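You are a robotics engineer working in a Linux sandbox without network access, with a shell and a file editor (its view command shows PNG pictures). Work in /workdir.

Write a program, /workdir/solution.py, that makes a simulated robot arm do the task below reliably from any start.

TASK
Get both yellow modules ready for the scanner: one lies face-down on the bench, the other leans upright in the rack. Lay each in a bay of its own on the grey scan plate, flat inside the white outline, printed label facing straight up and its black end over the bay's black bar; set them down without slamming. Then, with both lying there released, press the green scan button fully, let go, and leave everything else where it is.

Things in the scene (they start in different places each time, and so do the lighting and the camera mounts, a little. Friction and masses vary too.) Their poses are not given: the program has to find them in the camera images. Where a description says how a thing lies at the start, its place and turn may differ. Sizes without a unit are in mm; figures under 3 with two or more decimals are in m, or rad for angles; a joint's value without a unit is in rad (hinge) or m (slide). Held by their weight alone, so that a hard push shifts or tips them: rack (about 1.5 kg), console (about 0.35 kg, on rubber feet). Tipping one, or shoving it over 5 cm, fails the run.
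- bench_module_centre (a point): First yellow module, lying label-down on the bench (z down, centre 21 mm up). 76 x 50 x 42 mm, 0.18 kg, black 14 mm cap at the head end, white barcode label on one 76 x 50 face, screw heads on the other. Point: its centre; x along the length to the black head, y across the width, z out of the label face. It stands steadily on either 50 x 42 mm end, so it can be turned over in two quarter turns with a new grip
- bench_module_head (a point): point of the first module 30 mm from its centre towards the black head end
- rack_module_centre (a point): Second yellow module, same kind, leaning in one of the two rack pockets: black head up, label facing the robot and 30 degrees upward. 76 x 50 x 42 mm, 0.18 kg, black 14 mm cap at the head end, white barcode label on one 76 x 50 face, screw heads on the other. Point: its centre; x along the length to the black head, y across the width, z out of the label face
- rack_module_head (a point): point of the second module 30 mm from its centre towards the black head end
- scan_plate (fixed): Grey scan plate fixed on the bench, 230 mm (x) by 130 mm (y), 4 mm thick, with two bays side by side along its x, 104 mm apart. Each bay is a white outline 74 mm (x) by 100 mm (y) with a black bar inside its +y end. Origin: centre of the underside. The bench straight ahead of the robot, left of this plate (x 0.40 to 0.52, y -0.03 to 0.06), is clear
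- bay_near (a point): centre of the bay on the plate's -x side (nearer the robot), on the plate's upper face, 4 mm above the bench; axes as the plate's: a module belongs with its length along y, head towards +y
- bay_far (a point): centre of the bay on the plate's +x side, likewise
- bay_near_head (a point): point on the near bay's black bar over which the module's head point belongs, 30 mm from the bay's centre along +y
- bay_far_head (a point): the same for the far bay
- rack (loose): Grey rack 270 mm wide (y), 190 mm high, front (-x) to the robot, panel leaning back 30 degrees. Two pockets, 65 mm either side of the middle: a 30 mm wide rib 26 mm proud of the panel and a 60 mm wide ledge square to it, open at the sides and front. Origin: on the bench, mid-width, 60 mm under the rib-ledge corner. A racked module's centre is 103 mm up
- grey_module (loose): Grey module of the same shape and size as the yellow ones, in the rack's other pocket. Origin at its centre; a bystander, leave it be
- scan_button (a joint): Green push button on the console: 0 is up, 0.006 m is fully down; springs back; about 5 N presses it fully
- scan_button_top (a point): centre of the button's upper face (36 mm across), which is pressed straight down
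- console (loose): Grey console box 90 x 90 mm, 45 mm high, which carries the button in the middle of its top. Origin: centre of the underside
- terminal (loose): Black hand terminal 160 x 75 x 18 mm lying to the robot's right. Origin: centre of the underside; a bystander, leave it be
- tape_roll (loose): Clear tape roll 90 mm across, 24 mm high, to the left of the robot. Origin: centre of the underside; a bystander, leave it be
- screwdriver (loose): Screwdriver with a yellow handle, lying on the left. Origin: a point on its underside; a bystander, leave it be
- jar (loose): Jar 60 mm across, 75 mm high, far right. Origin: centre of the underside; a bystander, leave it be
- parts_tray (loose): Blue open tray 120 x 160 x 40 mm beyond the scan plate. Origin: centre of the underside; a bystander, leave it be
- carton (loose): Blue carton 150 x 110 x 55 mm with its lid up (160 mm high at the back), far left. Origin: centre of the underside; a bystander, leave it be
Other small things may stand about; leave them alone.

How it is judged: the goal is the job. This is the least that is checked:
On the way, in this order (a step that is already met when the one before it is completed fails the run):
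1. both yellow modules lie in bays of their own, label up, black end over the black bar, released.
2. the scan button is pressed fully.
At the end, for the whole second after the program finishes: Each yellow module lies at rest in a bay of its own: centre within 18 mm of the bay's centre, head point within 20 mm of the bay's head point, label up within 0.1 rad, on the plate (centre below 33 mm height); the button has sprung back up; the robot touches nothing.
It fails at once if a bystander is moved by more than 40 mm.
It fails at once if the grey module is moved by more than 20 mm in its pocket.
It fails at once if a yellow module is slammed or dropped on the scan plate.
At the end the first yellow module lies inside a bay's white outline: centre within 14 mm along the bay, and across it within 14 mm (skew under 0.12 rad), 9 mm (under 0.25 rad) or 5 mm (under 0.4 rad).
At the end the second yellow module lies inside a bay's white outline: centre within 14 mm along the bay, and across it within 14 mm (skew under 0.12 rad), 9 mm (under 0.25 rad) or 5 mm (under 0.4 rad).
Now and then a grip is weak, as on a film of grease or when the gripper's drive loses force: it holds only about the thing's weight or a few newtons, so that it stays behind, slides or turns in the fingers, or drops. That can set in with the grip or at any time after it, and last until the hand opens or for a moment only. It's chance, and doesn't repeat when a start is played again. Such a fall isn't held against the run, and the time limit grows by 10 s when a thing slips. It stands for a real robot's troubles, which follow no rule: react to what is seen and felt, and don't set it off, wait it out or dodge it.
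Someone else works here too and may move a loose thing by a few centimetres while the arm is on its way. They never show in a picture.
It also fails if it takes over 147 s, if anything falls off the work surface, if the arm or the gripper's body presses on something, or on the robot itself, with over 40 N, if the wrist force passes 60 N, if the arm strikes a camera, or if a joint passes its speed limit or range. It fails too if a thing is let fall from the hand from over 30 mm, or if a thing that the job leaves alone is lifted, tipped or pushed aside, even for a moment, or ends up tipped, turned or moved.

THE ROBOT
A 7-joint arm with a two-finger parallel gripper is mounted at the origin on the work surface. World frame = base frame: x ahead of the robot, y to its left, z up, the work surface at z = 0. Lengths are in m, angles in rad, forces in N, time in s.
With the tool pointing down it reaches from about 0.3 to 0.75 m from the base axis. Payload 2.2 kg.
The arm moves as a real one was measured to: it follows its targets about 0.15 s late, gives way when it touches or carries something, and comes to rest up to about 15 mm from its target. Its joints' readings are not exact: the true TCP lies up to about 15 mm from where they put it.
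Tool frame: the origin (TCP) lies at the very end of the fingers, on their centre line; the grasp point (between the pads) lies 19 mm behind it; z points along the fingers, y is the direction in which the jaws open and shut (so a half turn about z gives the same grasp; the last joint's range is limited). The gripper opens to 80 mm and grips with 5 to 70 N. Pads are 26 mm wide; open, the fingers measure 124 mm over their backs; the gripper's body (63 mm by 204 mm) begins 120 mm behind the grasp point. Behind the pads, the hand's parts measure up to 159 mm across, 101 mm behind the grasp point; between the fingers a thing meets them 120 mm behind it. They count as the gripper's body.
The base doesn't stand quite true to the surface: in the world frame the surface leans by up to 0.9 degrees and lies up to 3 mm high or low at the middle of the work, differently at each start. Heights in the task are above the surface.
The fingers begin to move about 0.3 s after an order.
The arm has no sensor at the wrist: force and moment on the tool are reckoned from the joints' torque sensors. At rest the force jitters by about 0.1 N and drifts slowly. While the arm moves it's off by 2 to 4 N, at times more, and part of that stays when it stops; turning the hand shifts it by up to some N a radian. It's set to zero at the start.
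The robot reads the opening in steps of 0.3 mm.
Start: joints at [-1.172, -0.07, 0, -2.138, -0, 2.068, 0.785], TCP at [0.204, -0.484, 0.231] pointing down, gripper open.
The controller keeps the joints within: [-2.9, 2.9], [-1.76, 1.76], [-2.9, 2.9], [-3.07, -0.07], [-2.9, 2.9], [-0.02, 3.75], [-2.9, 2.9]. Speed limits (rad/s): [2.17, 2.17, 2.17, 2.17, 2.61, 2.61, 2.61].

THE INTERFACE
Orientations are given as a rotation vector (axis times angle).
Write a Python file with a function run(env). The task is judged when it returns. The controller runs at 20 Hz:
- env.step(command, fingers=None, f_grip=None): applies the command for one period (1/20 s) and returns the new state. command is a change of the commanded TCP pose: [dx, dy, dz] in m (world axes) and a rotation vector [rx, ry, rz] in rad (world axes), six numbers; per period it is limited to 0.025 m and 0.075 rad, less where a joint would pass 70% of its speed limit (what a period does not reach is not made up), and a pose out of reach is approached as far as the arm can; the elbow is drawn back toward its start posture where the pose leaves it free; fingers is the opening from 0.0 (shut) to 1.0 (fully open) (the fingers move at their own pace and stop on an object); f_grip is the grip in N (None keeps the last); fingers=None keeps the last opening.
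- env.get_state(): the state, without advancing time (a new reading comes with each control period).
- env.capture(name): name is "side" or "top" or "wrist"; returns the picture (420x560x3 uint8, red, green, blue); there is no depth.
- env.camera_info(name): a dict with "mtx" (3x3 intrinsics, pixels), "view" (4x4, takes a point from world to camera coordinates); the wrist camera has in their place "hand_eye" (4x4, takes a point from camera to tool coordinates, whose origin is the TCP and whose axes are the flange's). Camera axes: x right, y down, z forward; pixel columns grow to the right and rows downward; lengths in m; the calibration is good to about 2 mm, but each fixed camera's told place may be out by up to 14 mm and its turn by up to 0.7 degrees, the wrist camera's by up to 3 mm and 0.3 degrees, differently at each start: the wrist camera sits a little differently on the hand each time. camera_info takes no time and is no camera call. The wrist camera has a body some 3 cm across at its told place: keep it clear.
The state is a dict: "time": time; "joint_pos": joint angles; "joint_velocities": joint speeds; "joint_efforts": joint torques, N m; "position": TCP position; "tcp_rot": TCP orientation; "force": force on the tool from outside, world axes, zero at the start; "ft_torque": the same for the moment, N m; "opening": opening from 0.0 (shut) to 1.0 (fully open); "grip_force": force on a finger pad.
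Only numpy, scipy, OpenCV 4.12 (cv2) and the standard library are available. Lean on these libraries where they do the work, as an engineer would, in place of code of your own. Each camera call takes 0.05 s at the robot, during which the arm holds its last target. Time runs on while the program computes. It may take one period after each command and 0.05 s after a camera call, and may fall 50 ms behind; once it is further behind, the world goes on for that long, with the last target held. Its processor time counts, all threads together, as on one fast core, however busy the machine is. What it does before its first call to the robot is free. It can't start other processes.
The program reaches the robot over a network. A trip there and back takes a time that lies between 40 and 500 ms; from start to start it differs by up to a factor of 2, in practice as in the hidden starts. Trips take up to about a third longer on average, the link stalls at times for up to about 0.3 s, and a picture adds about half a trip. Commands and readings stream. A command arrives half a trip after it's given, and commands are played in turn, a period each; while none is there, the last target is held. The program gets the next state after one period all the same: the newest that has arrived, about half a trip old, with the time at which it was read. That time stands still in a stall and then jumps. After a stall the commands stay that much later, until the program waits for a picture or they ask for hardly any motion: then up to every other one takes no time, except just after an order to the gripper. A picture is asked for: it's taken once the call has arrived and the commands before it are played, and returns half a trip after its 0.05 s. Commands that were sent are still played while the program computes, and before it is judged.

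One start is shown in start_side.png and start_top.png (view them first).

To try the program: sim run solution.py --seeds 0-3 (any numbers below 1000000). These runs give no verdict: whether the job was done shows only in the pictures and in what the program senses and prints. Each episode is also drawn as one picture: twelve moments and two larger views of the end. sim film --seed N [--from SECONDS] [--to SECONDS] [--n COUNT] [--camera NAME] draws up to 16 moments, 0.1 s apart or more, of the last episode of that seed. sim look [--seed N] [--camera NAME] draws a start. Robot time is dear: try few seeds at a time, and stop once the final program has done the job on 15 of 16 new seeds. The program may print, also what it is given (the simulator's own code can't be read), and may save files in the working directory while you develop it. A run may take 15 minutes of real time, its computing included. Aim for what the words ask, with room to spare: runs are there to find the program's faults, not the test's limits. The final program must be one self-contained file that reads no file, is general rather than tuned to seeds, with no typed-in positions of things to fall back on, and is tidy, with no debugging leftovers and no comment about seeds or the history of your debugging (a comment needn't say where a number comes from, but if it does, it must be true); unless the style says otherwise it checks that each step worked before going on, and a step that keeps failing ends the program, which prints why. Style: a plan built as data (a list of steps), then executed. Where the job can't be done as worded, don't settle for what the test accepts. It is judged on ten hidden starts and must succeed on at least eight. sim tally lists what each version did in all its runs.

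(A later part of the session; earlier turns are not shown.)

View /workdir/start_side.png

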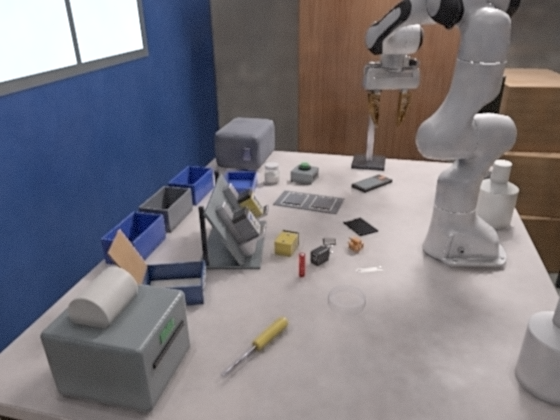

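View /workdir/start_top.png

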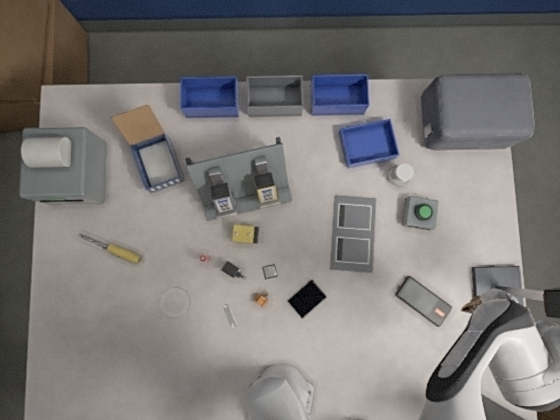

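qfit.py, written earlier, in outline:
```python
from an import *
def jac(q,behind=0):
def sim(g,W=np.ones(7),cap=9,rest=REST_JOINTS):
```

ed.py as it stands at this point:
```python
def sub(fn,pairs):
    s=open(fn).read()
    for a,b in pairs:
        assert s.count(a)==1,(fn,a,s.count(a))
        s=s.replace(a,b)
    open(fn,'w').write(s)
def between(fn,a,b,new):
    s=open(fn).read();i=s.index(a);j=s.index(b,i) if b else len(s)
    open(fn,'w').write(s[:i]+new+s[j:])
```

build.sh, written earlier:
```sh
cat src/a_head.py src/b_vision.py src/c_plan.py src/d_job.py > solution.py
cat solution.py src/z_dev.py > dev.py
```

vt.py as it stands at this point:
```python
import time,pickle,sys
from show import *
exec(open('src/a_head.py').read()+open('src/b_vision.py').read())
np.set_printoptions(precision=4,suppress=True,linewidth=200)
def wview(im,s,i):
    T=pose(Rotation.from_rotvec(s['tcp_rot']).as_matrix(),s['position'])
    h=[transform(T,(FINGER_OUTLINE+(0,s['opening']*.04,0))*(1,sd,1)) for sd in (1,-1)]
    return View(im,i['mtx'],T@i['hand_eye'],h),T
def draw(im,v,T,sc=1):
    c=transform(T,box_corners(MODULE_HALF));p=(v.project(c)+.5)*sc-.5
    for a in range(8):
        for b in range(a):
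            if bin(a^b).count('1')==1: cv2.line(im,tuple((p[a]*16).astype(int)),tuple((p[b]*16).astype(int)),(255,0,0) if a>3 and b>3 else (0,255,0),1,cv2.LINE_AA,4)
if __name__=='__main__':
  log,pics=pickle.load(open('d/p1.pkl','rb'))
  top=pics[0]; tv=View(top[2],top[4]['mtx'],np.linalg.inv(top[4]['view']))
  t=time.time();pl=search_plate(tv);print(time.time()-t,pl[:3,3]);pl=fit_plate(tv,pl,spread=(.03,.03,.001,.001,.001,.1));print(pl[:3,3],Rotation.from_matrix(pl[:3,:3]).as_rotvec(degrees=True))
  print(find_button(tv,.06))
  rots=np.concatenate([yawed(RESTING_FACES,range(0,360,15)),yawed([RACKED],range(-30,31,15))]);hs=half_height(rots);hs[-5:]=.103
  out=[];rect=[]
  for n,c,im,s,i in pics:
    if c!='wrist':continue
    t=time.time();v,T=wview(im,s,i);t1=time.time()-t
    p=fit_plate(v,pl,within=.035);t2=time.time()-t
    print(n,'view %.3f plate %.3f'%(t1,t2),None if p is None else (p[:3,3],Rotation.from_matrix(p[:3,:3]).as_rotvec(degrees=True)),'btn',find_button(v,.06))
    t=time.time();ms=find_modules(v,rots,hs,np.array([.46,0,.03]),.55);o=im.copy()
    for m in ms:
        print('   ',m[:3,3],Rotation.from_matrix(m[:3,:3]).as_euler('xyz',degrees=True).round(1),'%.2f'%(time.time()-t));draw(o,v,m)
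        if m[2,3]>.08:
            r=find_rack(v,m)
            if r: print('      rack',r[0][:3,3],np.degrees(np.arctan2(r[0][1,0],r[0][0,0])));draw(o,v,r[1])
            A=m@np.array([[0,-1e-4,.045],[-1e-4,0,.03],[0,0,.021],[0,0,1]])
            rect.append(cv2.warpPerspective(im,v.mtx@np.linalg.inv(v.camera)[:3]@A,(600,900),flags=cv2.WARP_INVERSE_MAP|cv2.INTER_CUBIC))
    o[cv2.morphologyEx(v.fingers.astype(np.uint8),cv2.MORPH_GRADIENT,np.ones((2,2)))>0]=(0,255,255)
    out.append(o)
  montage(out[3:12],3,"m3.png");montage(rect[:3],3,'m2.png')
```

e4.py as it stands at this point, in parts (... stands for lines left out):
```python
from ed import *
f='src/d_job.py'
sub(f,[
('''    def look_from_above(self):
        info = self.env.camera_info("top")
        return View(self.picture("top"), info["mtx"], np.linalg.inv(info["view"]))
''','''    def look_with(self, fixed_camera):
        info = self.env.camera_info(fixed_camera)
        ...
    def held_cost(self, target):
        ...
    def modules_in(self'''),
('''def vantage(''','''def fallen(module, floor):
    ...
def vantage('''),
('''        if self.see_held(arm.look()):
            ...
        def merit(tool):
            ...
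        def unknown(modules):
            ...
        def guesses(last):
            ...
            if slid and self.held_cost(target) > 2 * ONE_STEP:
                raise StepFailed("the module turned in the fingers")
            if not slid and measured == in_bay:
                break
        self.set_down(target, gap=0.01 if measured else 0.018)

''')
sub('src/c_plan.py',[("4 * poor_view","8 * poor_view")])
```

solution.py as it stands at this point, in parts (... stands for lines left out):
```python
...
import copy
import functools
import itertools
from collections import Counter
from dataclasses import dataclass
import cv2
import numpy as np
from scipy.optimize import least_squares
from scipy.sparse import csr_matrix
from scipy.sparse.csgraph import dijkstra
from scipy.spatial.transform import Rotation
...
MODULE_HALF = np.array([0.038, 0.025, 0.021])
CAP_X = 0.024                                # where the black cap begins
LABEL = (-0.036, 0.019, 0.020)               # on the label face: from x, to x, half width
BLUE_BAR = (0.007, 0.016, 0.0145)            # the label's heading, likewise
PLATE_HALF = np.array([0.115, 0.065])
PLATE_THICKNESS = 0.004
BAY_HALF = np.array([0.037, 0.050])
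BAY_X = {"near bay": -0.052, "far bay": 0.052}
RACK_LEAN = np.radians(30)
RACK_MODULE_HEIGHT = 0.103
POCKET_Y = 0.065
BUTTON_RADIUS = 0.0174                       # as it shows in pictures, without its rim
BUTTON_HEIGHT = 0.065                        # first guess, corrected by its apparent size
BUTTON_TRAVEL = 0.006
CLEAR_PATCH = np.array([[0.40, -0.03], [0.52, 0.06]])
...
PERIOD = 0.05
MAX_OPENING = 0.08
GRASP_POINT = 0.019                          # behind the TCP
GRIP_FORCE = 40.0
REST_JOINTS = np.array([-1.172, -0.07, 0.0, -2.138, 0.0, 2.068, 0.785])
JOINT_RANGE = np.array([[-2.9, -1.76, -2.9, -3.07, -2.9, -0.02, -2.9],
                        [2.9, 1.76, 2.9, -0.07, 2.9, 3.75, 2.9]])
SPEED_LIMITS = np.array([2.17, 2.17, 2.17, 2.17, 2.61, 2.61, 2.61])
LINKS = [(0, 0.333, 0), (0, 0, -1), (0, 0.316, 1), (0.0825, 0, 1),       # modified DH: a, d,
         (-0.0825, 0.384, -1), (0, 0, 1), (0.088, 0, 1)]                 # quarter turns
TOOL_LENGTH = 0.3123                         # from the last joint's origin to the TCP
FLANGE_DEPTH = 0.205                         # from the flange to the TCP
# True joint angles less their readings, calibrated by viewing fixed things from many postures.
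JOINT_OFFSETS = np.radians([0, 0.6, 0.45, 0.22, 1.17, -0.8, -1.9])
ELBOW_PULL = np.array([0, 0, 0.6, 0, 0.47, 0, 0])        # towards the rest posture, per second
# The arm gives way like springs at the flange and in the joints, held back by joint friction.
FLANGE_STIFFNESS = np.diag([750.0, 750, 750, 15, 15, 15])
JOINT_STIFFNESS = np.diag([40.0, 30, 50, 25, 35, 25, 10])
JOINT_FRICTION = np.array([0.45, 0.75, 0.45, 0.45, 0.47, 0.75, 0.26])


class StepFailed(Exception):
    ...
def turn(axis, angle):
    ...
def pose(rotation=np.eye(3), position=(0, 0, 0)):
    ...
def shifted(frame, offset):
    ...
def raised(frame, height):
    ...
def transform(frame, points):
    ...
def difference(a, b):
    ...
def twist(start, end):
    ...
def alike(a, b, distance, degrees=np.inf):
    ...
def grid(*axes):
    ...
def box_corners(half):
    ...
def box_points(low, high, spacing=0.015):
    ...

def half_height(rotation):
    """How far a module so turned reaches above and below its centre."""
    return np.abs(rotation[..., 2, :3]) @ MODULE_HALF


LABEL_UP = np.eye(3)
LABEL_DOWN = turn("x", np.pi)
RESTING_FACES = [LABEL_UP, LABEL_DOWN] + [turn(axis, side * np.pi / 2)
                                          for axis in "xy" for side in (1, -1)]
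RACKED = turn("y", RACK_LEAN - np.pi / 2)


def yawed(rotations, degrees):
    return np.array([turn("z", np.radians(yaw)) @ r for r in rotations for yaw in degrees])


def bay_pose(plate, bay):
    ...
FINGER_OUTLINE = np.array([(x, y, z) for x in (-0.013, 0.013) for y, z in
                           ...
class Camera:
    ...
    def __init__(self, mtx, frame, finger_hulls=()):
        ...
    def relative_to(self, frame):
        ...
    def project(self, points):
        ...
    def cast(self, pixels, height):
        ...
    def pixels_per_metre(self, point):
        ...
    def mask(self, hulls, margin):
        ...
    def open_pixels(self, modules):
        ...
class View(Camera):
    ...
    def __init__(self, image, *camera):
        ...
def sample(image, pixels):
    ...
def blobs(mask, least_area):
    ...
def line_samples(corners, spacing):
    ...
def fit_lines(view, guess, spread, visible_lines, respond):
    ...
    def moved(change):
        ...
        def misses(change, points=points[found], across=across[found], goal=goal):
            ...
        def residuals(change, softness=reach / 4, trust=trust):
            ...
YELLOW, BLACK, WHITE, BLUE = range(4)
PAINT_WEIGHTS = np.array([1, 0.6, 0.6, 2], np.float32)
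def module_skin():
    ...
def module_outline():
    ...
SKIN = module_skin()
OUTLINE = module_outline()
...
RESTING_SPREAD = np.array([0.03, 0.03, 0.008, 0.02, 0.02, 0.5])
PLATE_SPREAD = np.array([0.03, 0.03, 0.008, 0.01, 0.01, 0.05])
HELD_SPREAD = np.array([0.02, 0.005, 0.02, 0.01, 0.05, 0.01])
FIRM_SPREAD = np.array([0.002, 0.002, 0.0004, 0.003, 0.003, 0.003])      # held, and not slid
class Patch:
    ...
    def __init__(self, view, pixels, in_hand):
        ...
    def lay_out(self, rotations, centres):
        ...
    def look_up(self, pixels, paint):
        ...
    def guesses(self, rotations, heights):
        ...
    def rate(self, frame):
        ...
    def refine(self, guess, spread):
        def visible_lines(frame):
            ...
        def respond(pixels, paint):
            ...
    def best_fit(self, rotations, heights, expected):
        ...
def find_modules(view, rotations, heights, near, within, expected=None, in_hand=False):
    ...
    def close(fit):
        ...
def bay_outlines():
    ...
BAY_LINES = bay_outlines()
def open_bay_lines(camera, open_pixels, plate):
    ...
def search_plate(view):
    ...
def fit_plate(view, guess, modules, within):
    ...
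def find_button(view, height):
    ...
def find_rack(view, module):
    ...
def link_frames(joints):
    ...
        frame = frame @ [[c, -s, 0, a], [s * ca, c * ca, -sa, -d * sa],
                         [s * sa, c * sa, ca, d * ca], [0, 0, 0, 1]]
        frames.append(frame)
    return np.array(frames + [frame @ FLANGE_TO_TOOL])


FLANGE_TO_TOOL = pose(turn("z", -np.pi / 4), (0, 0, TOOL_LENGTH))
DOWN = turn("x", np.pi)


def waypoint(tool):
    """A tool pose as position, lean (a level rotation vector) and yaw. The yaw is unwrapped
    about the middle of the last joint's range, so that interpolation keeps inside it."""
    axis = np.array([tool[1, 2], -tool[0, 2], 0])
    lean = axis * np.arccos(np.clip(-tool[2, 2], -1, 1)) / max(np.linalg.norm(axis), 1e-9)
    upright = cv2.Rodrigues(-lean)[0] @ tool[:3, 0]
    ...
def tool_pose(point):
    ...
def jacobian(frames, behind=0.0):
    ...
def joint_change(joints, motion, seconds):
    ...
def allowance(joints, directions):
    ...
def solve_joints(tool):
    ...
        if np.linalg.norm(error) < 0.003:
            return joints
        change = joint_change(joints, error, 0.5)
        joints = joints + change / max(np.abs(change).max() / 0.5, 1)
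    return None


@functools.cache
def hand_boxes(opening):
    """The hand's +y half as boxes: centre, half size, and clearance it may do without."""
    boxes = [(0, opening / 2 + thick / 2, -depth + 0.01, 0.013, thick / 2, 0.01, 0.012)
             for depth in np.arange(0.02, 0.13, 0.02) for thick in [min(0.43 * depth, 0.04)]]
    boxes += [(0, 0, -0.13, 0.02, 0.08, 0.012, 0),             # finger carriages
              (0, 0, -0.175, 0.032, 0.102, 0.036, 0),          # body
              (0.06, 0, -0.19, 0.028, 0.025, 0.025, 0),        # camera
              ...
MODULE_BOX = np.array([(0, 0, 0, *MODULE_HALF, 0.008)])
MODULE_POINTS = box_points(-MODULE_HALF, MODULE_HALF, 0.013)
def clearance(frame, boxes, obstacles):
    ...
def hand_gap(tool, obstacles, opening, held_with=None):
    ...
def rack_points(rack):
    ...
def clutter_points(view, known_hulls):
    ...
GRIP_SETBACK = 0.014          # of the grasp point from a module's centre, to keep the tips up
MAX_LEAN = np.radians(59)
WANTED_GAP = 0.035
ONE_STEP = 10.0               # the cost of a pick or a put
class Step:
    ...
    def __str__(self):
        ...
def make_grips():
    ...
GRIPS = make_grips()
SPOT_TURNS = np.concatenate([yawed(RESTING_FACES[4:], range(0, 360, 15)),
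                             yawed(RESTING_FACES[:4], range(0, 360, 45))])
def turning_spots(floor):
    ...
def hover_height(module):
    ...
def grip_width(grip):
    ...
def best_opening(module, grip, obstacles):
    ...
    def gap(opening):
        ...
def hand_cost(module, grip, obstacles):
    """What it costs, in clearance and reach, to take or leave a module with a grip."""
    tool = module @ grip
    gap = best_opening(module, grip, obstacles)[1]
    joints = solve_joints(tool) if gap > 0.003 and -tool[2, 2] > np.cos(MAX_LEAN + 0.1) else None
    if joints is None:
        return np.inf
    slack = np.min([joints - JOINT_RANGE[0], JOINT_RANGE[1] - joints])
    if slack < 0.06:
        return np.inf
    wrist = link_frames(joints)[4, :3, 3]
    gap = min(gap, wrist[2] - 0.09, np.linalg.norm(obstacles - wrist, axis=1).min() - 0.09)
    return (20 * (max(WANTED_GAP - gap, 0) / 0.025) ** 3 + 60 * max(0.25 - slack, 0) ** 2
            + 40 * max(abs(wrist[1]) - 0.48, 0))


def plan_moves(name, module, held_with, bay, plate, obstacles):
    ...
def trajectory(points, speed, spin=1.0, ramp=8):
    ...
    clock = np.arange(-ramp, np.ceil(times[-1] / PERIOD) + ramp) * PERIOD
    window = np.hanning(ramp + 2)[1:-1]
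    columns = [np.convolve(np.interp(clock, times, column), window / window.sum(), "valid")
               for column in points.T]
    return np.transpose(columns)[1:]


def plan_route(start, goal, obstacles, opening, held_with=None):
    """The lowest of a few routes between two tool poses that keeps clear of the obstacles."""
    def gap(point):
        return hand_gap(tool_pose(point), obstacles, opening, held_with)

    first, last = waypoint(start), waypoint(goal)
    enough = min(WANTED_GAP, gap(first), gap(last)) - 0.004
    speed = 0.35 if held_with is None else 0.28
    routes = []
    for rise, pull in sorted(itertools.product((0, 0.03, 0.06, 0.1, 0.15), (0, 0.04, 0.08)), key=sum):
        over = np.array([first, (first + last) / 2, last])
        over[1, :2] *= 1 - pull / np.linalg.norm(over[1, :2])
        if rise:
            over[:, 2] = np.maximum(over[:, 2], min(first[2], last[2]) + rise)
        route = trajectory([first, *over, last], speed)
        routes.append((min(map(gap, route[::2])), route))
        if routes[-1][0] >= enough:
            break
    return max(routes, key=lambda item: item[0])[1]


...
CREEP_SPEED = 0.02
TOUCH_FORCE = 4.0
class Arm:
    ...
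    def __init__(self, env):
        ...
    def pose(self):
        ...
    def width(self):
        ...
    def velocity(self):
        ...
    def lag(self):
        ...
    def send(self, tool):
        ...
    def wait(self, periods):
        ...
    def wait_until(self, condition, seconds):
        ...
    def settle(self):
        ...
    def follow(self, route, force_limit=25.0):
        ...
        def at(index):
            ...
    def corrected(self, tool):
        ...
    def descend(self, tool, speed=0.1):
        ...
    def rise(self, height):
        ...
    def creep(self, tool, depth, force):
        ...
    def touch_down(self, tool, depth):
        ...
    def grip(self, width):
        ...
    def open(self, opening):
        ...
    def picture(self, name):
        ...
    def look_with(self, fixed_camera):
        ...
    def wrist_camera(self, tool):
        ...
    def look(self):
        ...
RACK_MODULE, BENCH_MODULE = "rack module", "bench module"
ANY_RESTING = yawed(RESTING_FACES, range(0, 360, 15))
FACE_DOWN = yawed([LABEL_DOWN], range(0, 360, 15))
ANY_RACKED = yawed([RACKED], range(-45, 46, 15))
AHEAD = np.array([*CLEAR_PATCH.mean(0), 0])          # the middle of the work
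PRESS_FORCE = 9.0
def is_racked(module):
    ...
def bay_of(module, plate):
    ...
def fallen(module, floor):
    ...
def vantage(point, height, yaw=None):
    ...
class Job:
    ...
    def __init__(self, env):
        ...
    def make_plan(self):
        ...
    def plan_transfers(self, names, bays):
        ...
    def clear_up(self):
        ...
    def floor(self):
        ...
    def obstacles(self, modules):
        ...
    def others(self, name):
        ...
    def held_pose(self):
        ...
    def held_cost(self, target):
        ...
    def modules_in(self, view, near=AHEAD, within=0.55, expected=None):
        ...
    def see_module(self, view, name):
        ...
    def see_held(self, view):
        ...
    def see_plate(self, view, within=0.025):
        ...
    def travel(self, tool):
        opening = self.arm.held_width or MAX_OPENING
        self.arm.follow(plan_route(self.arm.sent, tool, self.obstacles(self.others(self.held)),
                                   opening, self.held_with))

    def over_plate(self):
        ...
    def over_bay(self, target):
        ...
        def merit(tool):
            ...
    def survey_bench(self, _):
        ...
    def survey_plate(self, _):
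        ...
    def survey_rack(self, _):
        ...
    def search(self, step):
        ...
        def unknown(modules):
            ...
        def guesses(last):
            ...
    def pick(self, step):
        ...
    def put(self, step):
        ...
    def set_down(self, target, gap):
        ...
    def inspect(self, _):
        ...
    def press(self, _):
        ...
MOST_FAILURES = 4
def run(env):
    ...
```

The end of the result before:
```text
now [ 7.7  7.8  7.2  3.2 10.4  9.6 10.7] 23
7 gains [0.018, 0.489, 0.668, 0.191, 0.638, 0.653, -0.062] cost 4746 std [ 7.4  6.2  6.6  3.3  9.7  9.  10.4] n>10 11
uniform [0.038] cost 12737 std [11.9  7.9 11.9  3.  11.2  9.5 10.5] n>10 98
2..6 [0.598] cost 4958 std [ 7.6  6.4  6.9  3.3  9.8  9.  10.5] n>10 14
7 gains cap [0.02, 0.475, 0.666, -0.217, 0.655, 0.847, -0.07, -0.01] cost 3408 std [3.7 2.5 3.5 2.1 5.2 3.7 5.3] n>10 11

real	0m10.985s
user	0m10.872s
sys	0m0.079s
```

```bash
cd /workdir && cat > qfit2.py <<'E'
from qfit import *
for g in ([0,.6,.6,.6,.6,.6,0],[0,.6,.6,0,.6,.6,0],[0,.5,.65,.2,.65,.7,0]):
  e=sim(np.array(g));print(g,np.percentile(abs(e).max(1),[50,75,90,95]))
e=sim(np.array([0,.6,.6,.6,.6,.6,0]))
for s,x in zip(segs,e):
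    if abs(x).max()>7: print(s[0][-13:],'%.1f'%s[1],np.degrees(s[2]).round(),np.degrees(s[3]).round(),x.round(),len(s[4]))
E
OMP_NUM_THREADS=1 python3 qfit2.py
```

```text
[0, 0.6, 0.6, 0.6, 0.6, 0.6, 0] [ 2.1  4.4  8.  10.6]
[0, 0.6, 0.6, 0, 0.6, 0.6, 0] [ 2.2  4.5  8.  11.3]
[0, 0.5, 0.65, 0.2, 0.65, 0.7, 0] [ 2.2  4.8  7.9 10.4]
225097286.pkl 48.4 [  35.   10.   -7. -135.  -52.  134.   -5.] [  38.    7.  -64. -146.   62.  111. -101.] [ 26. -28. -26.  -4. -15.  20.  10.] 56
225097286.pkl 70.9 [  34.   21.   -7. -119.  -36.   96.   19.] [ -39.  -28.    4. -144.    2.  114.   44.] [ 3.  1.  4.  1. -8.  1. 10.] 119
224984026.pkl 5.7 [ -11.  -37.   15. -152.   14.  138.   40.] [  13.    0.   13. -136.  -68.  155.  -40.] [ -7.  -1.   6.  -1. -10.   2.   8.] 77
224984026.pkl 10.7 [  13.    0.   13. -136.  -68.  155.  -40.] [  17.    8.    8. -136. -101.  158.  -10.] [  2.   0.  -2.   0.  20.   1. -18.] 28
224984026.pkl 35.7 [  12.   -9.  -12. -151.   -5.  141.  -83.] [   2.  -11.   -1. -155.   -9.  149.  -80.] [ 1.  3. -1.  5.  8. -7. -6.] 121
224984026.pkl 54.4 [  74.  -17. -114. -154. -116.  209.   79.] [  83.  -24. -124. -150. -119.  211.   80.] [-37. -24.  32. -21.  63. -42. -72.] 125
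224912504.pkl 8.1 [ -12.   -8.   32. -152.    4.  182.   53.] [ -89.  -10.  106. -151.  -22.  188.   79.] [-25.  -1.  22.  -0.  -3.   5.   2.] 37
224912504.pkl 62.2 [  17.  -24.    7. -170.  -48.  145.  -22.] [  15.   -6.   13. -165.  -70.  144.    2.] [ -2.  -3.  -3.  -1.   7.   7. -10.] 26
224912504.pkl 83.7 [  99.  -86.  -93. -168. -142.   72.  157.] [  55.  -76. -103. -153.  -43.  149.  156.] [ 6. 12. 14. -2. 17.  5. -3.] 60
224912504.pkl 87.6 [  55.  -76. -103. -153.  -43.  149.  156.] [  74.  -64. -114. -153.  -18.  169.  136.] [ -9.   2.   1.   0.   5.  -7. -11.] 36
224714393.pkl 5.2 [ -13.  -37.   16. -152.   16.  137.   39.] [  -1.    6.   17. -137.   -4.  179.   52.] [ -1.  -1.   0.  -1. -10.   1.   9.] 31
224714393.pkl 7.5 [  -1.    6.   17. -137.   -4.  179.   52.] [  20.   13.   -7. -136.  -25.  183.   72.] [-12.   1.  14.  -3.  25.   4. -24.] 27
224714393.pkl 29.4 [  30.   14.   -4. -126.  -26.  113.   16.] [   5.    3.  -33. -147.   61.  113. -101.] [ 7. -3. -7. -2.  7.  3. -3.] 52
224714719.pkl 49.6 [  33.   14.   -8. -125.  -33.  104.   15.] [ -23.   25.  -13. -116.   44.  105.  -98.] [ 1. -2. -1. -3.  8.  2. -4.] 53
224744015.pkl 17.8 [ -23.    8.   -2. -137.  -56.  145.  -18.] [ -18.    8.   -7. -138.  -65.  145.  -10.] [-0.  0. -0.  0.  9.  1. -7.] 108
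224744015.pkl 23.7 [ -18.    8.   -7. -138.  -65.  145.  -10.] [ 44.  68.  -1. -42. -31.  65.  13.] [  3.  -5.  -3. -10.   4.   2.   1.] 63
224744015.pkl 36.5 [ 46.  41.  -8. -81. -16.  95.  17.] [  44.  -51.  -84. -172.   12.  171.  -49.] [ 2. -3. -5. -3. -8.  6.  4.] 63
224744015.pkl 65.0 [   7.  -19.   -6. -163.   15.  158.    4.] [  -9.  -12.   33. -158.  -60.  139.    0.] [ 12.   5.  -9.   5.   0. -12.   2.] 51
224070454.pkl 37.4 [ 34.  50.  -6. -64. -12.  86.  22.] [  15.   -4.  -43. -155.   67.  122.  -94.] [ 13.  -5. -13.  -3.   6.   5.  -4.] 67
224070454.pkl 89.1 [  18.  -11.    7. -164.  -90.  132.   15.] [  58.  -42. -106. -132.  -11.  128.  -60.] [ -99.   87.   86.   37. -123.  127.  136.] 66
224070454.pkl 122.2 [ -22.   -4.  -12. -147.  -19.  143.  -43.] [ -26.    4.   -8. -148.  -30.  151.  -34.] [  0.  -0.  -1.   0.  12.  -0. -10.] 25
223999800.pkl 18.0 [ -23.    8.   -3. -137.  -55.  146.  -20.] [ -18.    8.   -7. -138.  -65.  146.  -10.] [-0.  0. -0.  0.  9.  1. -7.] 107
223999800.pkl 24.0 [ -18.    8.   -7. -138.  -65.  146.  -10.] [ 44.  68.  -1. -42. -31.  65.  12.] [ 3. -5. -3. -9.  4.  2.  1.] 63
223999800.pkl 27.7 [ 44.  68.  -1. -42. -31.  65.  12.] [  15.    9.    8. -136.   64.  153.  -61.] [-0. -1.  3. -1. 12.  6. -8.] 71
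223999800.pkl 48.6 [  41.    1.   -5. -152.  -71.  115.   19.] [  16.    9.  -31. -129.   30.  109. -104.] [  9.  -2. -10.  -2.   8.   1.  -4.] 53
223976654.pkl 15.8 [ -19.   -2.    3. -148.  -38.  142.  -21.] [ -14.   -3.   -1. -149.  -46.  143.  -14.] [-1.  0.  0.  1.  8. -0. -6.] 106
223976654.pkl 30.0 [ 55.  42. -10. -85. -26.  96.   8.] [  28.   -7.  -49. -151.   49.  129.  -86.] [ 12.  -7. -12.  -3.   3.   7.  -1.] 57
223976654.pkl 49.3 [  35.   21.   -7. -119.  -35.   96.   19.] [ -22.   22.  -13. -114.   36.  116.  -91.] [-0. -2.  0. -3.  7.  3. -5.] 52
223984234.pkl 52.9 [  16.   -7.   11. -153.  -63.  128.    4.] [  48.  -41. -102. -138.   -5.  130.  -65.] [-2.  2.  1. -3.  9.  2. -8.] 57
```

```bash
cd /workdir && cat t_plan.py
```

```text
from solution import *
from show import *
import pickle,time,sys
np.set_printoptions(precision=3,suppress=True,linewidth=200)
log,pics=pickle.load(open('d/p1.pkl','rb'));i=pics[0][4]
L=pickle.load(open('d/layouts.pkl','rb'))
out=[]
def rack_from_top(v):
    # dev only: brute force the two racked modules' skin + panel darkness
    best=None
    hp=cv2.GaussianBlur(v.grey,(0,0),1)
    cap=np.array([(.038,y,z) for y in(-.015,0,.015) for z in(-.012,0,.012)]);lab=np.array([(x,y,.021) for x in(-.02,0,.02) for y in(-.021,.021)])
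    P=np.vstack([transform(pose(RACKED,(0,y,.103)),cap) for y in(-.065,.065)]);Q=np.vstack([transform(pose(RACKED,(0,y,.103)),lab) for y in(-.065,.065)])
    pan=transform(pose(RACKED,(0,0,.06)),[(s,y,-.026) for s in(.05,.1,.155) for y in(-.125,0,.125)])
    o=transform(pose(RACKED,(0,0,.06)),[(s,y,-.026) for s in(.05,.1,.155) for y in(-.15,.15)])
    G=grid(np.arange(.48,.76,.004),np.arange(-.1,.22,.004),[0])
    for yaw in range(-24,25,2):
        R=turn('z',np.radians(yaw));f=lambda X:sample(hp,v.project((X@R.T)[None]+G[:,None])).mean(1)
        s=-2*f(P)+f(Q)-f(pan)+.5*f(o);k=s.argmax()
        if best is None or s[k]>best[0]:best=(s[k],pose(R,G[k]))
    return best[1]
class A: pass
for s in (range(48) if len(sys.argv)<2 else map(int,sys.argv[1:])):
    im=np.ascontiguousarray(cv2.imread(f'tops/{s}.png')[:,:,::-1])
    v=View(im,i['mtx'],np.linalg.inv(i['view']));p,b,ms=L[s]
    r=rack_from_top(v)
    M=[r@pose(RACKED,(0,y,.103)) for y in(-.065,.065)]
    M.sort(key=lambda m:-sample(v.yellow,v.project(transform(m,[(x,y,.021) for x in(-.02,0,.02) for y in(-.021,.021)]))[None]).mean())
    j=Job.__new__(Job);j.surveys=[];j.lost=None;j.bays={};j.held=j.held_with=None;j.plate=p;j.button=b[0];j.rack=r;j.grey_module=M[1];j.modules={RACK_MODULE:M[0],BENCH_MODULE:ms[0]}
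    known=[rack_points(r),transform(p,box_corners([*PLATE_HALF,0]))]+[transform(m,box_corners(MODULE_HALF+.004)) for m in j.modules.values()]
    j.clutter=clutter_points(v,known)
    t=time.time()
    try: plan=j.make_plan()
    except StepFailed as e: print(s,e);continue
    t=time.time()-t;d=[]
    mods=dict(j.modules)
    for st in plan:
        if st.action=='pick':g=st.grip
        elif st.action=='put':mods[st.module]=st.pose
        else: continue
        m=mods[st.module];T=m@g;w=waypoint(T);ob=j.obstacles([x for n,x in mods.items() if n!=st.module])
        bx=hand_boxes(best_opening(m,g,ob)[0])
        d.append('%s%s L%d/%d y%d g%d'%(st.action[1],st.place[:1]+('%.2f'%m[0,3] if st.place[:1]=='t' else ''),np.degrees(np.hypot(*w[3:5])),np.degrees(np.arctan2(-T[1,2],-T[0,2])),np.degrees(w[5]),1000*min(clearance(T,bx,ob),clearance(raised(T,hover_height(m)),bx,ob))))
    print(s,'%.1fs'%t,len(j.clutter),' | '.join(d))
    o=im.copy()
    for q in j.obstacles([]): cv2.circle(o,tuple(v.project(q).round().astype(int)),0,(255,0,0) if q[2]<.05 else (0,255,0) if q[2]<.1 else (255,0,255))
    out.append(o[60:360,60:500])
montage(out[:12],4)
```

```bash
cd /workdir && cp solution.py sol_old.py && cat > e5.py <<'E'
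from ed import *
sub('src/a_head.py',[("ELBOW_PULL = np.array([0, 0, 0.6, 0, 0.47, 0, 0])        # towards the rest posture, per second",
"ELBOW_PULL = np.array([0, 1, 1, 1, 1, 1, 0]) * 0.6       # towards the rest posture, per second"),
("SPEED_LIMITS =","JOINT_MARGINS = np.array([0.3, 0.3, 0.3, 0.06, 0.35, 0.3, 0.35])         # kept from the limits\nSPEED_LIMITS =")])
f='src/c_plan.py'
sub(f,[
('''@functools.cache
def hand_boxes''','''def strain(joints):
    """The cost of a posture with a joint near its limit, the elbow swung out, or the wrist so
    straight that it may flip over."""
    slack = np.minimum(joints - JOINT_RANGE[0], JOINT_RANGE[1] - joints) - JOINT_MARGINS
    return (np.sum(60 * np.maximum(0.2 - slack, 0) ** 2 + OUT_OF_BOUNDS * (slack < 0))
            + 4 * max(abs(joints[2]) - 1.1, 0) ** 2 + 25 * max(joints[5] - 2.75, 0) ** 2)


def postures(joints, route):
    """The joints that the controller will go through on a route, at every other waypoint."""
    for point in route[::2]:
        motion = twist(link_frames(joints)[7], tool_pose(point))
        joints = joints + joint_change(joints, motion, 2 * PERIOD)
        yield joints


@functools.cache
def hand_boxes'''),
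('''DOWN = turn("x", np.pi)

''','''DOWN = turn("x", np.pi)
OUT_OF_BOUNDS = 100.0         # the cost of a joint that is inside its margin

'''),
('''    if joints is None:
        return np.inf
    slack = np.min([joints - JOINT_RANGE[0], JOINT_RANGE[1] - joints])
    if slack < 0.06:
        return np.inf
''','''    if joints is None or strain(joints) >= OUT_OF_BOUNDS:
        return np.inf
'''),
("60 * max(0.25 - slack, 0) ** 2\n","strain(joints)\n"),
])
between(f,"def plan_route(",None,'''def plan_route(joints, start, goal, obstacles, opening, held_with=None):
    """The most direct of a few routes between two tool poses that keeps clear of the obstacles
    and doesn't strain the arm. A route may rise, swing inwards, and turn the hand upright."""
    def gap(point):
        return hand_gap(tool_pose(point), obstacles, opening, held_with)

    first, last = waypoint(start), waypoint(goal)
    enough = min(WANTED_GAP, gap(first), gap(last)) - 0.004
    bearable = 1.5 + max(strain(q) for q in (joints, solve_joints(goal)) if q is not None)
    speed = 0.35 if held_with is None else 0.28
    routes = []
    for rise, pull, upright in sorted(grid((0, 0.03, 0.06, 0.1, 0.15), (0, 0.04, 0.08), (0, 1)),
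                                      key=lambda detour: detour @ (1, 1, 0.02)):
        over = np.array([first, (first + last) / 2, last])
        over[1, :2] *= 1 - pull / np.linalg.norm(over[1, :2])
        over[1, 3:5] *= 1 - upright
        if rise:
            over[:, 2] = np.maximum(over[:, 2], min(first[2], last[2]) + rise)
        route = trajectory([first, *over, last], speed)
        fault = (3000 * max(enough - min(map(gap, route[::2])), 0)
                 + max(max(map(strain, postures(joints, route))) - bearable, 0))
        routes.append((fault, route))
        if not fault:
            break
    return min(routes, key=lambda item: item[0])[1]
''')
sub('src/d_job.py',[('''        opening = self.arm.held_width or MAX_OPENING
        self.arm.follow(plan_route(self.arm.sent, tool, self.obstacles(self.others(self.held)),
                                   opening, self.held_with))
''','''        arm, obstacles = self.arm, self.obstacles(self.others(self.held))
        arm.follow(plan_route(arm.joints, arm.sent, tool, obstacles,
                              arm.held_width or MAX_OPENING, self.held_with))
''')])
E
python3 e5.py; sh build.sh
cat > t_chain.py <<'E'
# offline: plan + simulate postures along all moves. usage: t_chain.py module fallen(0/1) seeds...
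import sys,importlib,pickle,time,warnings
import solution as N
S=importlib.import_module(sys.argv[1]);globals().update({k:v for k,v in vars(S).items() if not k.startswith('__')})
src=open('t_plan.py').read();exec(src[src.index('def rack_from_top'):src.index('class A')])
from multiprocessing import Pool
np.set_printoptions(precision=0,suppress=True,linewidth=200)
log,pics=pickle.load(open('d/p1.pkl','rb'));i=pics[0][4];L=pickle.load(open('d/layouts.pkl','rb'))
def one(s):
    rng=np.random.default_rng(s);fall=int(sys.argv[2])
    im=np.ascontiguousarray(cv2.imread(f'tops/{s}.png')[:,:,::-1]);v=View(im,i['mtx'],np.linalg.inv(i['view']));p,b,ms=L[s]
    r=rack_from_top(v);M=[r@pose(RACKED,(0,y,.103)) for y in(-.065,.065)]
    M.sort(key=lambda m:-sample(v.yellow,v.project(transform(m,[(x,y,.021) for x in(-.02,0,.02) for y in(-.021,.021)]))[None]).mean())
    j=Job.__new__(Job);j.surveys=[];j.lost=None;j.bays={};j.held=j.held_with=None;j.plate=p;j.button=b[0];j.rack=r;j.grey_module=M[1];j.modules={RACK_MODULE:M[0],BENCH_MODULE:ms[0]}
    j.clutter=clutter_points(v,[rack_points(r),transform(p,box_corners([*PLATE_HALF,0]))]+[transform(m,box_corners(MODULE_HALF+.004)) for m in j.modules.values()])
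    if fall:
        bay=list(BAY_X)[s%2];j.bays={RACK_MODULE:bay};j.modules[RACK_MODULE]=bay_pose(p,bay)
        while True:
            R=ANY_RESTING[rng.integers(len(ANY_RESTING))];m=pose(R,(rng.uniform(.38,.55),rng.uniform(-.3,.3),half_height(R)))
            if clearance(m,MODULE_BOX,j.obstacles([j.modules[RACK_MODULE]]))>.02:break
        j.modules[BENCH_MODULE]=m
    t=time.time()
    try: plan=j.make_plan()
    except StepFailed as e: return s,None,str(e)
    tp=time.time()-t;Q=[];st=dict(q=None,T=pose(turn("y", -0.35) @ DOWN, AHEAD + (0,.03,.28)),g=1,n=0,c=0);st['q']=N.solve_joints(st['T'])
    def run(route):
        for w in route: 
            st['q']=st['q']+N.joint_change(st['q'],twist(link_frames(st['q'])[7],tool_pose(w)),.05);Q.append(st['q'])
        st['T']=tool_pose(route[-1])
    def go(T,ob,op,hw):
        t=time.time();ro=plan_route(*([st['q']] if S is N else []),st['T'],T,ob,op,hw);st['c']=max(st['c'],time.time()-t)
        st['g']=min(st['g'],min(hand_gap(tool_pose(w),ob,op,hw) for w in ro));st['n']+=len(ro);run(ro)
    mods=dict(j.modules);d=[];eg=1
    for x in plan:
        if x.action=='pick':g=x.grip
        elif x.action=='put':mods[x.module]=x.pose
        else: continue
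        m=mods[x.module];T=m@g;ob=j.obstacles([y for n,y in mods.items() if n!=x.module]);H=raised(T,hover_height(m))
        go(H,ob,.08 if x.action=='pick' else .05,None if x.action=='pick' else g)
        run([waypoint(H)]*8);run(trajectory([waypoint(H),waypoint(T)],.1));run([waypoint(T)]*45);run(trajectory([waypoint(T),waypoint(H)],.1));run([waypoint(H)]*8)
        w=waypoint(T);d.append('%s%s L%d/%d g%d'%(x.action[1],x.place[:1],np.degrees(np.hypot(*w[3:5])),np.degrees(np.arctan2(-T[1,2],-T[0,2])),1000*best_opening(m,g,ob)[1]))
    ob=j.obstacles(mods.values());go(j.over_plate(),ob,.08,None);go(vantage(j.button,.06),ob,.08,None)
    Q=np.array(Q);sl=np.degrees(np.minimum(Q-JOINT_RANGE[0],JOINT_RANGE[1]-Q).min(0))
    return s,(len(d),sl[3],np.delete(sl,3).min(),np.degrees(Q[:,5].max()),np.degrees(abs(Q[:,2]).max()),st['g']*1e3,st['n']/20,tp,st['c']),' | '.join(d)
if __name__=='__main__':
    seeds=list(map(int,sys.argv[3:])) or [s for s in range(48) if s not in(7,24,28)]
    A=[]
    for s,a,d in Pool(4).map(one,seeds):
        if a is None: print(s,d);continue
        A.append(a)
        if a[2]<20 or a[3]>175 or a[5]<18 or a[4]>100 or len(sys.argv)>3 or a[0]>6: print(s,'n%d q4 %.0f slack %.0f q6 %.0f q3 %.0f gap %.0f travel %.1f plan %.1f route %.2f'%a,d)
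    np.set_printoptions(precision=1);print('n,q4,slack,q6,q3,gap,travel,plan,route');print(np.percentile(A,[0,10,50,90,100],axis=0))
E
export OMP_NUM_THREADS=1 OPENBLAS_NUM_THREADS=1; for m in sol_old solution; do for f in 0 1; do echo == $m $f; python3 t_chain.py $m $f; done; done
```

```text
== sol_old 0
0 n6 q4 10 slack 18 q6 197 q3 128 gap 32 travel 14.2 plan 1.6 route 0.02 i L35/168 g38 | un L24/81 g40 | i L54/102 g22 | ut L34/-60 g31 | i L45/119 g40 | uf L44/-98 g28
1 n6 q4 19 slack 32 q6 177 q3 70 gap 31 travel 15.1 plan 0.1 route 0.01 i L35/-180 g38 | un L24/105 g40 | i L45/108 g40 | ut L45/-105 g40 | i L45/75 g34 | uf L44/-74 g28
3 n6 q4 17 slack 19 q6 196 q3 97 gap 34 travel 15.3 plan 2.4 route 0.03 i L35/162 g38 | uf L24/86 g40 | i L45/73 g28 | ut L45/-105 g18 | i L45/75 g23 | un L44/-94 g28
4 n6 q4 13 slack 39 q6 175 q3 107 gap 32 travel 14.1 plan 0.1 route 0.02 i L35/176 g38 | un L24/81 g40 | i L44/119 g40 | ut L45/-105 g40 | i L45/75 g40 | uf L44/-98 g28
5 n6 q4 20 slack 26 q6 189 q3 56 gap 35 travel 14.2 plan 0.1 route 0.01 i L35/178 g38 | un L24/81 g40 | i L44/94 g40 | ut L45/-105 g40 | i L45/75 g38 | uf L44/-98 g28
9 n6 q4 16 slack 37 q6 178 q3 108 gap 32 travel 15.2 plan 0.1 route 0.01 i L35/-180 g38 | un L24/97 g40 | i L44/101 g40 | ut L45/-105 g40 | i L45/75 g35 | uf L44/-82 g28
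10 n6 q4 24 slack 29 q6 186 q3 36 gap 40 travel 13.7 plan 0.1 route 0.02 i L35/-172 g38 | un L24/86 g40 | i L34/70 g34 | ut L55/-105 g40 | i L45/75 g37 | uf L44/-94 g28
11 n6 q4 16 slack 19 q6 196 q3 105 gap 33 travel 15.4 plan 2.0 route 0.08 i L35/178 g38 | uf L24/78 g40 | i L55/-88 g32 | ut L35/59 g28 | i L54/-120 g40 | un L35/78 g30
12 n6 q4 21 slack 21 q6 179 q3 49 gap 37 travel 13.8 plan 0.2 route 0.02 i L35/-172 g38 | un L24/86 g40 | i L45/110 g40 | ut L45/-75 g40 | i L45/105 g34 | uf L44/-94 g28
15 n6 q4 21 slack 20 q6 172 q3 44 gap 32 travel 15.2 plan 1.7 route 0.05 i L35/172 g38 | uf L24/65 g40 | i L34/81 g40 | ut L55/-105 g37 | i L35/75 g30 | un L54/-114 g24
16 n6 q4 8 slack 19 q6 196 q3 108 gap 36 travel 14.5 plan 1.7 route 0.01 i L35/174 g38 | uf L24/86 g40 | i L35/-114 g24 | ut L54/119 g26 | i L34/-60 g31 | un L54/86 g24
17 n6 q4 22 slack 28 q6 180 q3 41 gap 30 travel 14.7 plan 0.2 route 0.04 i L35/-174 g38 | un L24/101 g40 | i L45/71 g40 | ut L45/-75 g40 | i L54/105 g40 | uf L35/-78 g30
18 n6 q4 12 slack 23 q6 181 q3 106 gap 35 travel 14.3 plan 0.1 route 0.01 i L35/164 g38 | un L24/73 g40 | i L45/116 g40 | ut L45/-105 g40 | i L45/75 g40 | uf L44/-106 g28
19 n6 q4 19 slack 18 q6 174 q3 41 gap 30 travel 13.6 plan 0.5 route 0.02 i L35/168 g38 | un L24/61 g40 | i L54/68 g40 | ut L34/-105 g34 | i L45/75 g26 | uf L44/-118 g28
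20 n6 q4 12 slack 45 q6 170 q3 108 gap 35 travel 14.9 plan 0.1 route 0.02 i L24/-170 g38 | un L35/93 g40 | i L44/114 g37 | ut L45/-105 g40 | i L45/75 g40 | uf L44/-86 g28
21 n6 q4 3 slack 17 q6 198 q3 119 gap 33 travel 14.7 plan 2.0 route 0.02 i L35/168 g38 | un L24/65 g40 | i L54/87 g39 | ut L35/-45 g15 | i L45/135 g40 | uf L44/-114 g28
22 n6 q4 12 slack 18 q6 167 q3 51 gap 32 travel 15.2 plan 0.3 route 0.05 i L35/174 g38 | un L24/105 g40 | i L45/78 g33 | ut L45/-60 g31 | i L45/119 g36 | uf L44/-74 g28
25 n6 q4 23 slack 31 q6 184 q3 38 gap 26 travel 14.3 plan 0.1 route 0.01 i L35/-170 g38 | uf L24/86 g40 | i L44/80 g28 | ut L45/-105 g40 | i L45/75 g33 | un L44/-94 g28
26 n6 q4 16 slack 43 q6 172 q3 108 gap 40 travel 14.5 plan 0.1 route 0.02 i L24/-170 g38 | un L35/101 g40 | i L44/96 g40 | ut L45/-105 g40 | i L45/75 g38 | uf L44/-78 g28
29 n6 q4 14 slack 36 q6 179 q3 107 gap 33 travel 14.7 plan 0.1 route 0.02 i L35/-180 g38 | un L24/89 g40 | i L44/119 g40 | ut L45/-105 g40 | i L45/75 g40 | uf L44/-90 g28
30 n6 q4 21 slack 25 q6 190 q3 47 gap 39 travel 14.8 plan 0.2 route 0.01 i L35/178 g38 | un L24/101 g40 | i L45/-125 g40 | ut L45/75 g40 | i L54/-105 g40 | uf L35/101 g30
31 n6 q4 13 slack 43 q6 169 q3 121 gap 36 travel 14.5 plan 0.2 route 0.04 i L24/176 g38 | uf L35/81 g40 | i L44/139 g30 | ut L45/-75 g33 | i L45/105 g40 | un L44/-98 g28
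32 n6 q4 24 slack 28 q6 187 q3 38 gap 35 travel 13.7 plan 0.2 route 0.01 i L35/-172 g38 | un L24/81 g40 | i L34/81 g20 | ut L55/-105 g40 | i L45/75 g37 | uf L44/-98 g28
33 n6 q4 21 slack 19 q6 196 q3 57 gap 31 travel 13.8 plan 0.3 route 0.01 i L35/-166 g38 | un L24/81 g40 | i L44/103 g40 | ut L45/-75 g29 | i L45/105 g33 | uf L44/-98 g28
34 n6 q4 25 slack 35 q6 180 q3 34 gap 34 travel 14.7 plan 0.1 route 0.01 i L35/-162 g38 | un L24/109 g40 | i L44/57 g32 | ut L45/-90 g40 | i L45/89 g40 | uf L44/-70 g28
36 n6 q4 11 slack 40 q6 174 q3 106 gap 40 travel 14.8 plan 0.1 route 0.01 i L35/162 g38 | un L24/86 g40 | i L44/113 g40 | ut L45/-105 g40 | i L45/75 g40 | uf L44/-94 g28
38 n6 q4 14 slack 18 q6 197 q3 133 gap 38 travel 14.0 plan 0.1 route 0.01 i L35/-170 g38 | un L24/86 g40 | i L44/121 g40 | ut L45/-90 g34 | i L45/89 g32 | uf L44/-94 g28
39 n6 q4 12 slack 28 q6 177 q3 106 gap 40 travel 14.5 plan 0.1 route 0.01 i L35/168 g38 | un L24/89 g40 | i L44/110 g40 | ut L45/-105 g40 | i L45/75 g40 | uf L44/-90 g28
40 n6 q4 23 slack 40 q6 175 q3 50 gap 37 travel 13.8 plan 0.1 route 0.01 i L24/-180 g38 | un L34/65 g40 | i L44/84 g40 | ut L45/-90 g40 | i L45/89 g31 | uf L44/-114 g28
42 n6 q4 10 slack 23 q6 192 q3 106 gap 37 travel 14.7 plan 0.1 route 0.01 i L35/172 g38 | uf L24/86 g40 | i L44/118 g40 | ut L45/-105 g40 | i L45/75 g40 | un L44/-94 g28
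43 n6 q4 20 slack 18 q6 197 q3 131 gap 33 travel 15.3 plan 0.7 route 0.01 i L35/-180 g38 | un L24/101 g40 | i L34/79 g34 | ut L55/-75 g30 | i L45/105 g25 | uf L44/-78 g28
45 n6 q4 22 slack 25 q6 190 q3 43 gap 31 travel 14.4 plan 0.1 route 0.02 i L35/-174 g38 | un L24/81 g40 | i L45/86 g40 | ut L45/-105 g40 | i L45/75 g38 | uf L44/-98 g28
46 n6 q4 21 slack 36 q6 179 q3 44 gap 40 travel 13.9 plan 0.2 route 0.01 i L35/-168 g38 | un L24/81 g40 | i L45/-114 g40 | ut L45/75 g35 | i L54/-105 g40 | uf L35/81 g30
47 n6 q4 13 slack 32 q6 169 q3 107 gap 32 travel 14.8 plan 0.1 route 0.02 i L35/168 g38 | un L24/86 g40 | i L44/99 g33 | ut L45/-105 g40 | i L45/75 g40 | uf L44/-94 g28
n,q4,slack,q6,q3,gap,travel,plan,route
[[  6.    2.7  17.1 163.9  32.2  25.7  13.6   0.1   0. ]
 [  6.   11.1  18.2 168.4  38.2  31.2  13.8   0.1   0. ]
 [  6.   18.6  30.6 177.3  60.3  35.1  14.6   0.1   0. ]
 [  6.   23.2  44.7 196.3 114.7  40.   15.3   1.6   0. ]
 [  6.   25.5  50.3 197.7 133.4  40.   23.1   2.4   0.2]]
== sol_old 1
0 n4 q4 -36 slack -100 q6 302 q3 227 gap 15 travel 13.6 plan 0.9 route 0.03 i L35/135 g37 | ut L55/-135 g40 | i L35/-45 g26 | uf L54/-98 g24
2 n2 q4 7 slack 10 q6 205 q3 106 gap 40 travel 7.0 plan 0.0 route 0.01 i L34/-180 g40 | uf L54/93 g24
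3 there is no way to a bay that keeps the hand clear
6 n4 q4 -678 slack -727 q6 941 q3 166 gap 40 travel 11.7 plan 0.1 route 0.01 i L35/59 g33 | ut L55/-135 g40 | i L54/135 g40 | uf L34/-94 g30
8 n4 q4 -2296 slack -1417 q6 298 q3 651 gap 40 travel 13.1 plan 0.0 route 0.02 i L45/165 g40 | ut L45/-105 g40 | i L45/75 g40 | uf L44/-90 g28
9 n4 q4 17 slack -29 q6 184 q3 155 gap 33 travel 20.5 plan 0.6 route 0.02 i L35/0 g19 | ut L55/-119 g29 | i L45/150 g40 | un L44/-82 g28
14 n2 q4 18 slack 20 q6 158 q3 37 gap 38 travel 6.8 plan 0.0 route 0.01 i L14/135 g40 | uf L14/-110 g32
16 n4 q4 -49 slack -114 q6 292 q3 113 gap 35 travel 12.8 plan 1.0 route 0.01 i L35/-104 g18 | ut L55/135 g31 | i L54/-135 g40 | uf L34/-94 g30
18 n4 q4 -58 slack -150 q6 294 q3 123 gap 34 travel 11.9 plan 0.4 route 0.01 i L45/-45 g40 | ut L45/-135 g40 | i L45/135 g40 | uf L44/-106 g28
23 n4 q4 20 slack 17 q6 142 q3 32 gap 36 travel 13.7 plan 0.6 route 0.01 i L44/-30 g33 | ut L45/120 g40 | i L44/30 g33 | un L45/78 g28
25 n4 q4 26 slack 17 q6 149 q3 18 gap 40 travel 14.2 plan 0.2 route 0.01 i L44/0 g40 | ut L45/75 g33 | i L54/-15 g28 | un L35/86 g30
26 n2 q4 19 slack 38 q6 157 q3 123 gap 35 travel 7.4 plan 0.0 route 0.01 i L54/-120 g25 | uf L35/101 g14
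30 n4 q4 18 slack -76 q6 280 q3 243 gap 40 travel 15.2 plan 0.6 route 0.01 i L35/135 g32 | ut L54/-135 g40 | i L45/45 g35 | uf L45/101 g28
34 n2 q4 21 slack 38 q6 177 q3 18 gap 40 travel 7.2 plan 0.1 route 0.01 i L14/-180 g33 | uf L14/-70 g32
40 n4 q4 7 slack -124 q6 271 q3 168 gap 36 travel 13.6 plan 0.5 route 0.01 i L35/-59 g18 | ut L55/135 g40 | i L54/-135 g40 | uf L34/-114 g30
43 n4 q4 -5 slack -9 q6 224 q3 112 gap 40 travel 13.1 plan 0.6 route 0.01 i L44/-180 g40 | ut L45/135 g40 | i L45/-135 g40 | un L45/-78 g28
n,q4,slack,q6,q3,gap,travel,plan,route
[[    2.  -2296.3 -1416.7   136.5    13.4    15.4     6.3     0.      0. ]
 [    2.    -26.6  -110.    136.5    16.1    32.1     7.      0.      0. ]
 [    4.     21.6    41.6   155.9    29.4    40.     11.3     0.1     0. ]
 [    4.     25.5    56.7   288.2   162.5    40.     14.8     0.6     0. ]
 [    6.     25.5    67.    941.4   651.4    40.     20.5     1.      0. ]]
== solution 0
4 n6 q4 13 slack 47 q6 168 q3 106 gap 33 travel 14.1 plan 0.1 route 0.04 i L15/176 g38 | un L45/81 g34 | i L44/119 g40 | ut L45/-105 g40 | i L45/75 g40 | uf L44/-98 g28
9 n6 q4 16 slack 43 q6 160 q3 108 gap 32 travel 15.3 plan 0.2 route 0.02 i L15/-180 g38 | un L45/97 g40 | i L44/101 g40 | ut L45/-105 g40 | i L45/75 g35 | uf L44/-82 g28
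18 n6 q4 12 slack 49 q6 166 q3 106 gap 33 travel 14.3 plan 0.1 route 0.01 i L14/164 g38 | un L45/73 g25 | i L45/116 g40 | ut L45/-105 g40 | i L45/75 g40 | uf L44/-106 g28
20 n6 q4 12 slack 56 q6 156 q3 108 gap 38 travel 15.2 plan 0.1 route 0.07 i L15/-170 g38 | uf L45/93 g38 | i L44/114 g37 | ut L45/-105 g40 | i L45/75 g40 | un L44/-86 g28
21 n6 q4 8 slack 28 q6 178 q3 94 gap 32 travel 14.8 plan 2.0 route 0.06 i L24/168 g38 | un L34/65 g40 | i L54/87 g39 | ut L35/-45 g15 | i L45/135 g40 | uf L44/-114 g28
26 n6 q4 16 slack 48 q6 158 q3 108 gap 40 travel 14.6 plan 0.1 route 0.04 i L15/-170 g38 | un L45/101 g34 | i L44/96 g40 | ut L45/-105 g40 | i L45/75 g38 | uf L44/-78 g28
29 n6 q4 14 slack 22 q6 177 q3 107 gap 33 travel 22.9 plan 0.1 route 0.21 i L45/-180 g37 | un L14/89 g40 | i L44/119 g40 | ut L45/-105 g40 | i L45/75 g40 | uf L44/-90 g28
36 n6 q4 11 slack 51 q6 164 q3 106 gap 40 travel 14.8 plan 0.1 route 0.01 i L24/162 g38 | un L35/86 g40 | i L44/113 g40 | ut L45/-105 g40 | i L45/75 g40 | uf L44/-94 g28
38 n6 q4 13 slack 54 q6 159 q3 113 gap 37 travel 14.0 plan 0.2 route 0.01 i L15/-170 g38 | un L45/86 g30 | i L44/121 g40 | ut L45/-90 g34 | i L45/89 g32 | uf L44/-94 g28
39 n6 q4 12 slack 49 q6 164 q3 106 gap 40 travel 14.5 plan 0.1 route 0.01 i L15/168 g38 | un L45/89 g40 | i L44/110 g40 | ut L45/-105 g40 | i L45/75 g40 | uf L44/-90 g28
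42 n6 q4 10 slack 48 q6 167 q3 106 gap 38 travel 14.7 plan 0.1 route 0.01 i L15/172 g38 | un L45/86 g40 | i L44/118 g40 | ut L45/-105 g40 | i L45/75 g40 | uf L44/-94 g28
47 n6 q4 13 slack 52 q6 163 q3 107 gap 31 travel 14.8 plan 0.1 route 0.04 i L24/168 g38 | un L35/86 g40 | i L44/99 g33 | ut L45/-105 g40 | i L45/75 g40 | uf L44/-94 g28
n,q4,slack,q6,q3,gap,travel,plan,route
[[  6.    8.   21.7 151.7  31.7  23.   13.7   0.1   0. ]
 [  6.   12.1  41.7 154.4  35.   31.1  14.    0.1   0. ]
 [  6.   18.6  49.3 159.3  51.4  34.   14.7   0.1   0. ]
 [  6.   23.6  54.  169.  106.8  40.   15.3   1.5   0.1]
 [  6.   25.5  56.4 177.5 112.6  40.   23.1   2.3   0.7]]
== solution 1
0 n4 q4 10 slack 48 q6 165 q3 63 gap 15 travel 13.8 plan 0.9 route 0.06 i L35/135 g37 | ut L55/-135 g40 | i L35/-45 g26 | uf L54/-98 g24
3 there is no way to a bay that keeps the hand clear
6 n4 q4 6 slack 33 q6 181 q3 102 gap 40 travel 12.2 plan 0.1 route 0.02 i L35/59 g33 | ut L55/-135 g40 | i L54/135 g40 | uf L34/-94 g30
16 n4 q4 14 slack 48 q6 167 q3 109 gap 38 travel 13.3 plan 0.9 route 0.02 i L35/-104 g18 | ut L55/135 g31 | i L54/-135 g40 | uf L34/-94 g30
18 n4 q4 8 slack 33 q6 182 q3 93 gap 34 travel 12.3 plan 0.3 route 0.02 i L45/-45 g40 | ut L45/-135 g40 | i L45/135 g40 | uf L44/-106 g28
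23 n4 q4 20 slack 17 q6 142 q3 32 gap 36 travel 13.7 plan 1.1 route 0.01 i L44/-30 g33 | ut L45/120 g40 | i L44/30 g33 | un L45/78 g28
25 n4 q4 26 slack 17 q6 149 q3 18 gap 40 travel 14.2 plan 0.2 route 0.35 i L44/0 g40 | ut L45/75 g33 | i L54/-15 g28 | un L35/86 g30
40 n4 q4 5 slack 31 q6 184 q3 127 gap 36 travel 14.7 plan 0.5 route 0.29 i L35/-59 g18 | ut L55/135 g40 | i L54/-135 g40 | uf L34/-114 g30
43 n4 q4 8 slack 15 q6 200 q3 110 gap 40 travel 13.9 plan 0.6 route 0.17 i L44/-180 g40 | ut L45/135 g40 | i L45/-135 g40 | un L45/-78 g28
n,q4,slack,q6,q3,gap,travel,plan,route
[[  2.    4.7  15.3 136.5  11.9  15.3   6.3   0.    0. ]
 [  2.    9.   23.5 136.5  15.4  32.1   7.1   0.    0. ]
 [  4.   23.3  49.1 151.8  28.1  40.   11.4   0.    0. ]
 [  4.   25.5  58.2 166.9  85.5  40.   14.6   0.6   0.1]
 [  6.   25.5  67.  199.6 126.6  40.   20.8   1.1   0.4]]
```

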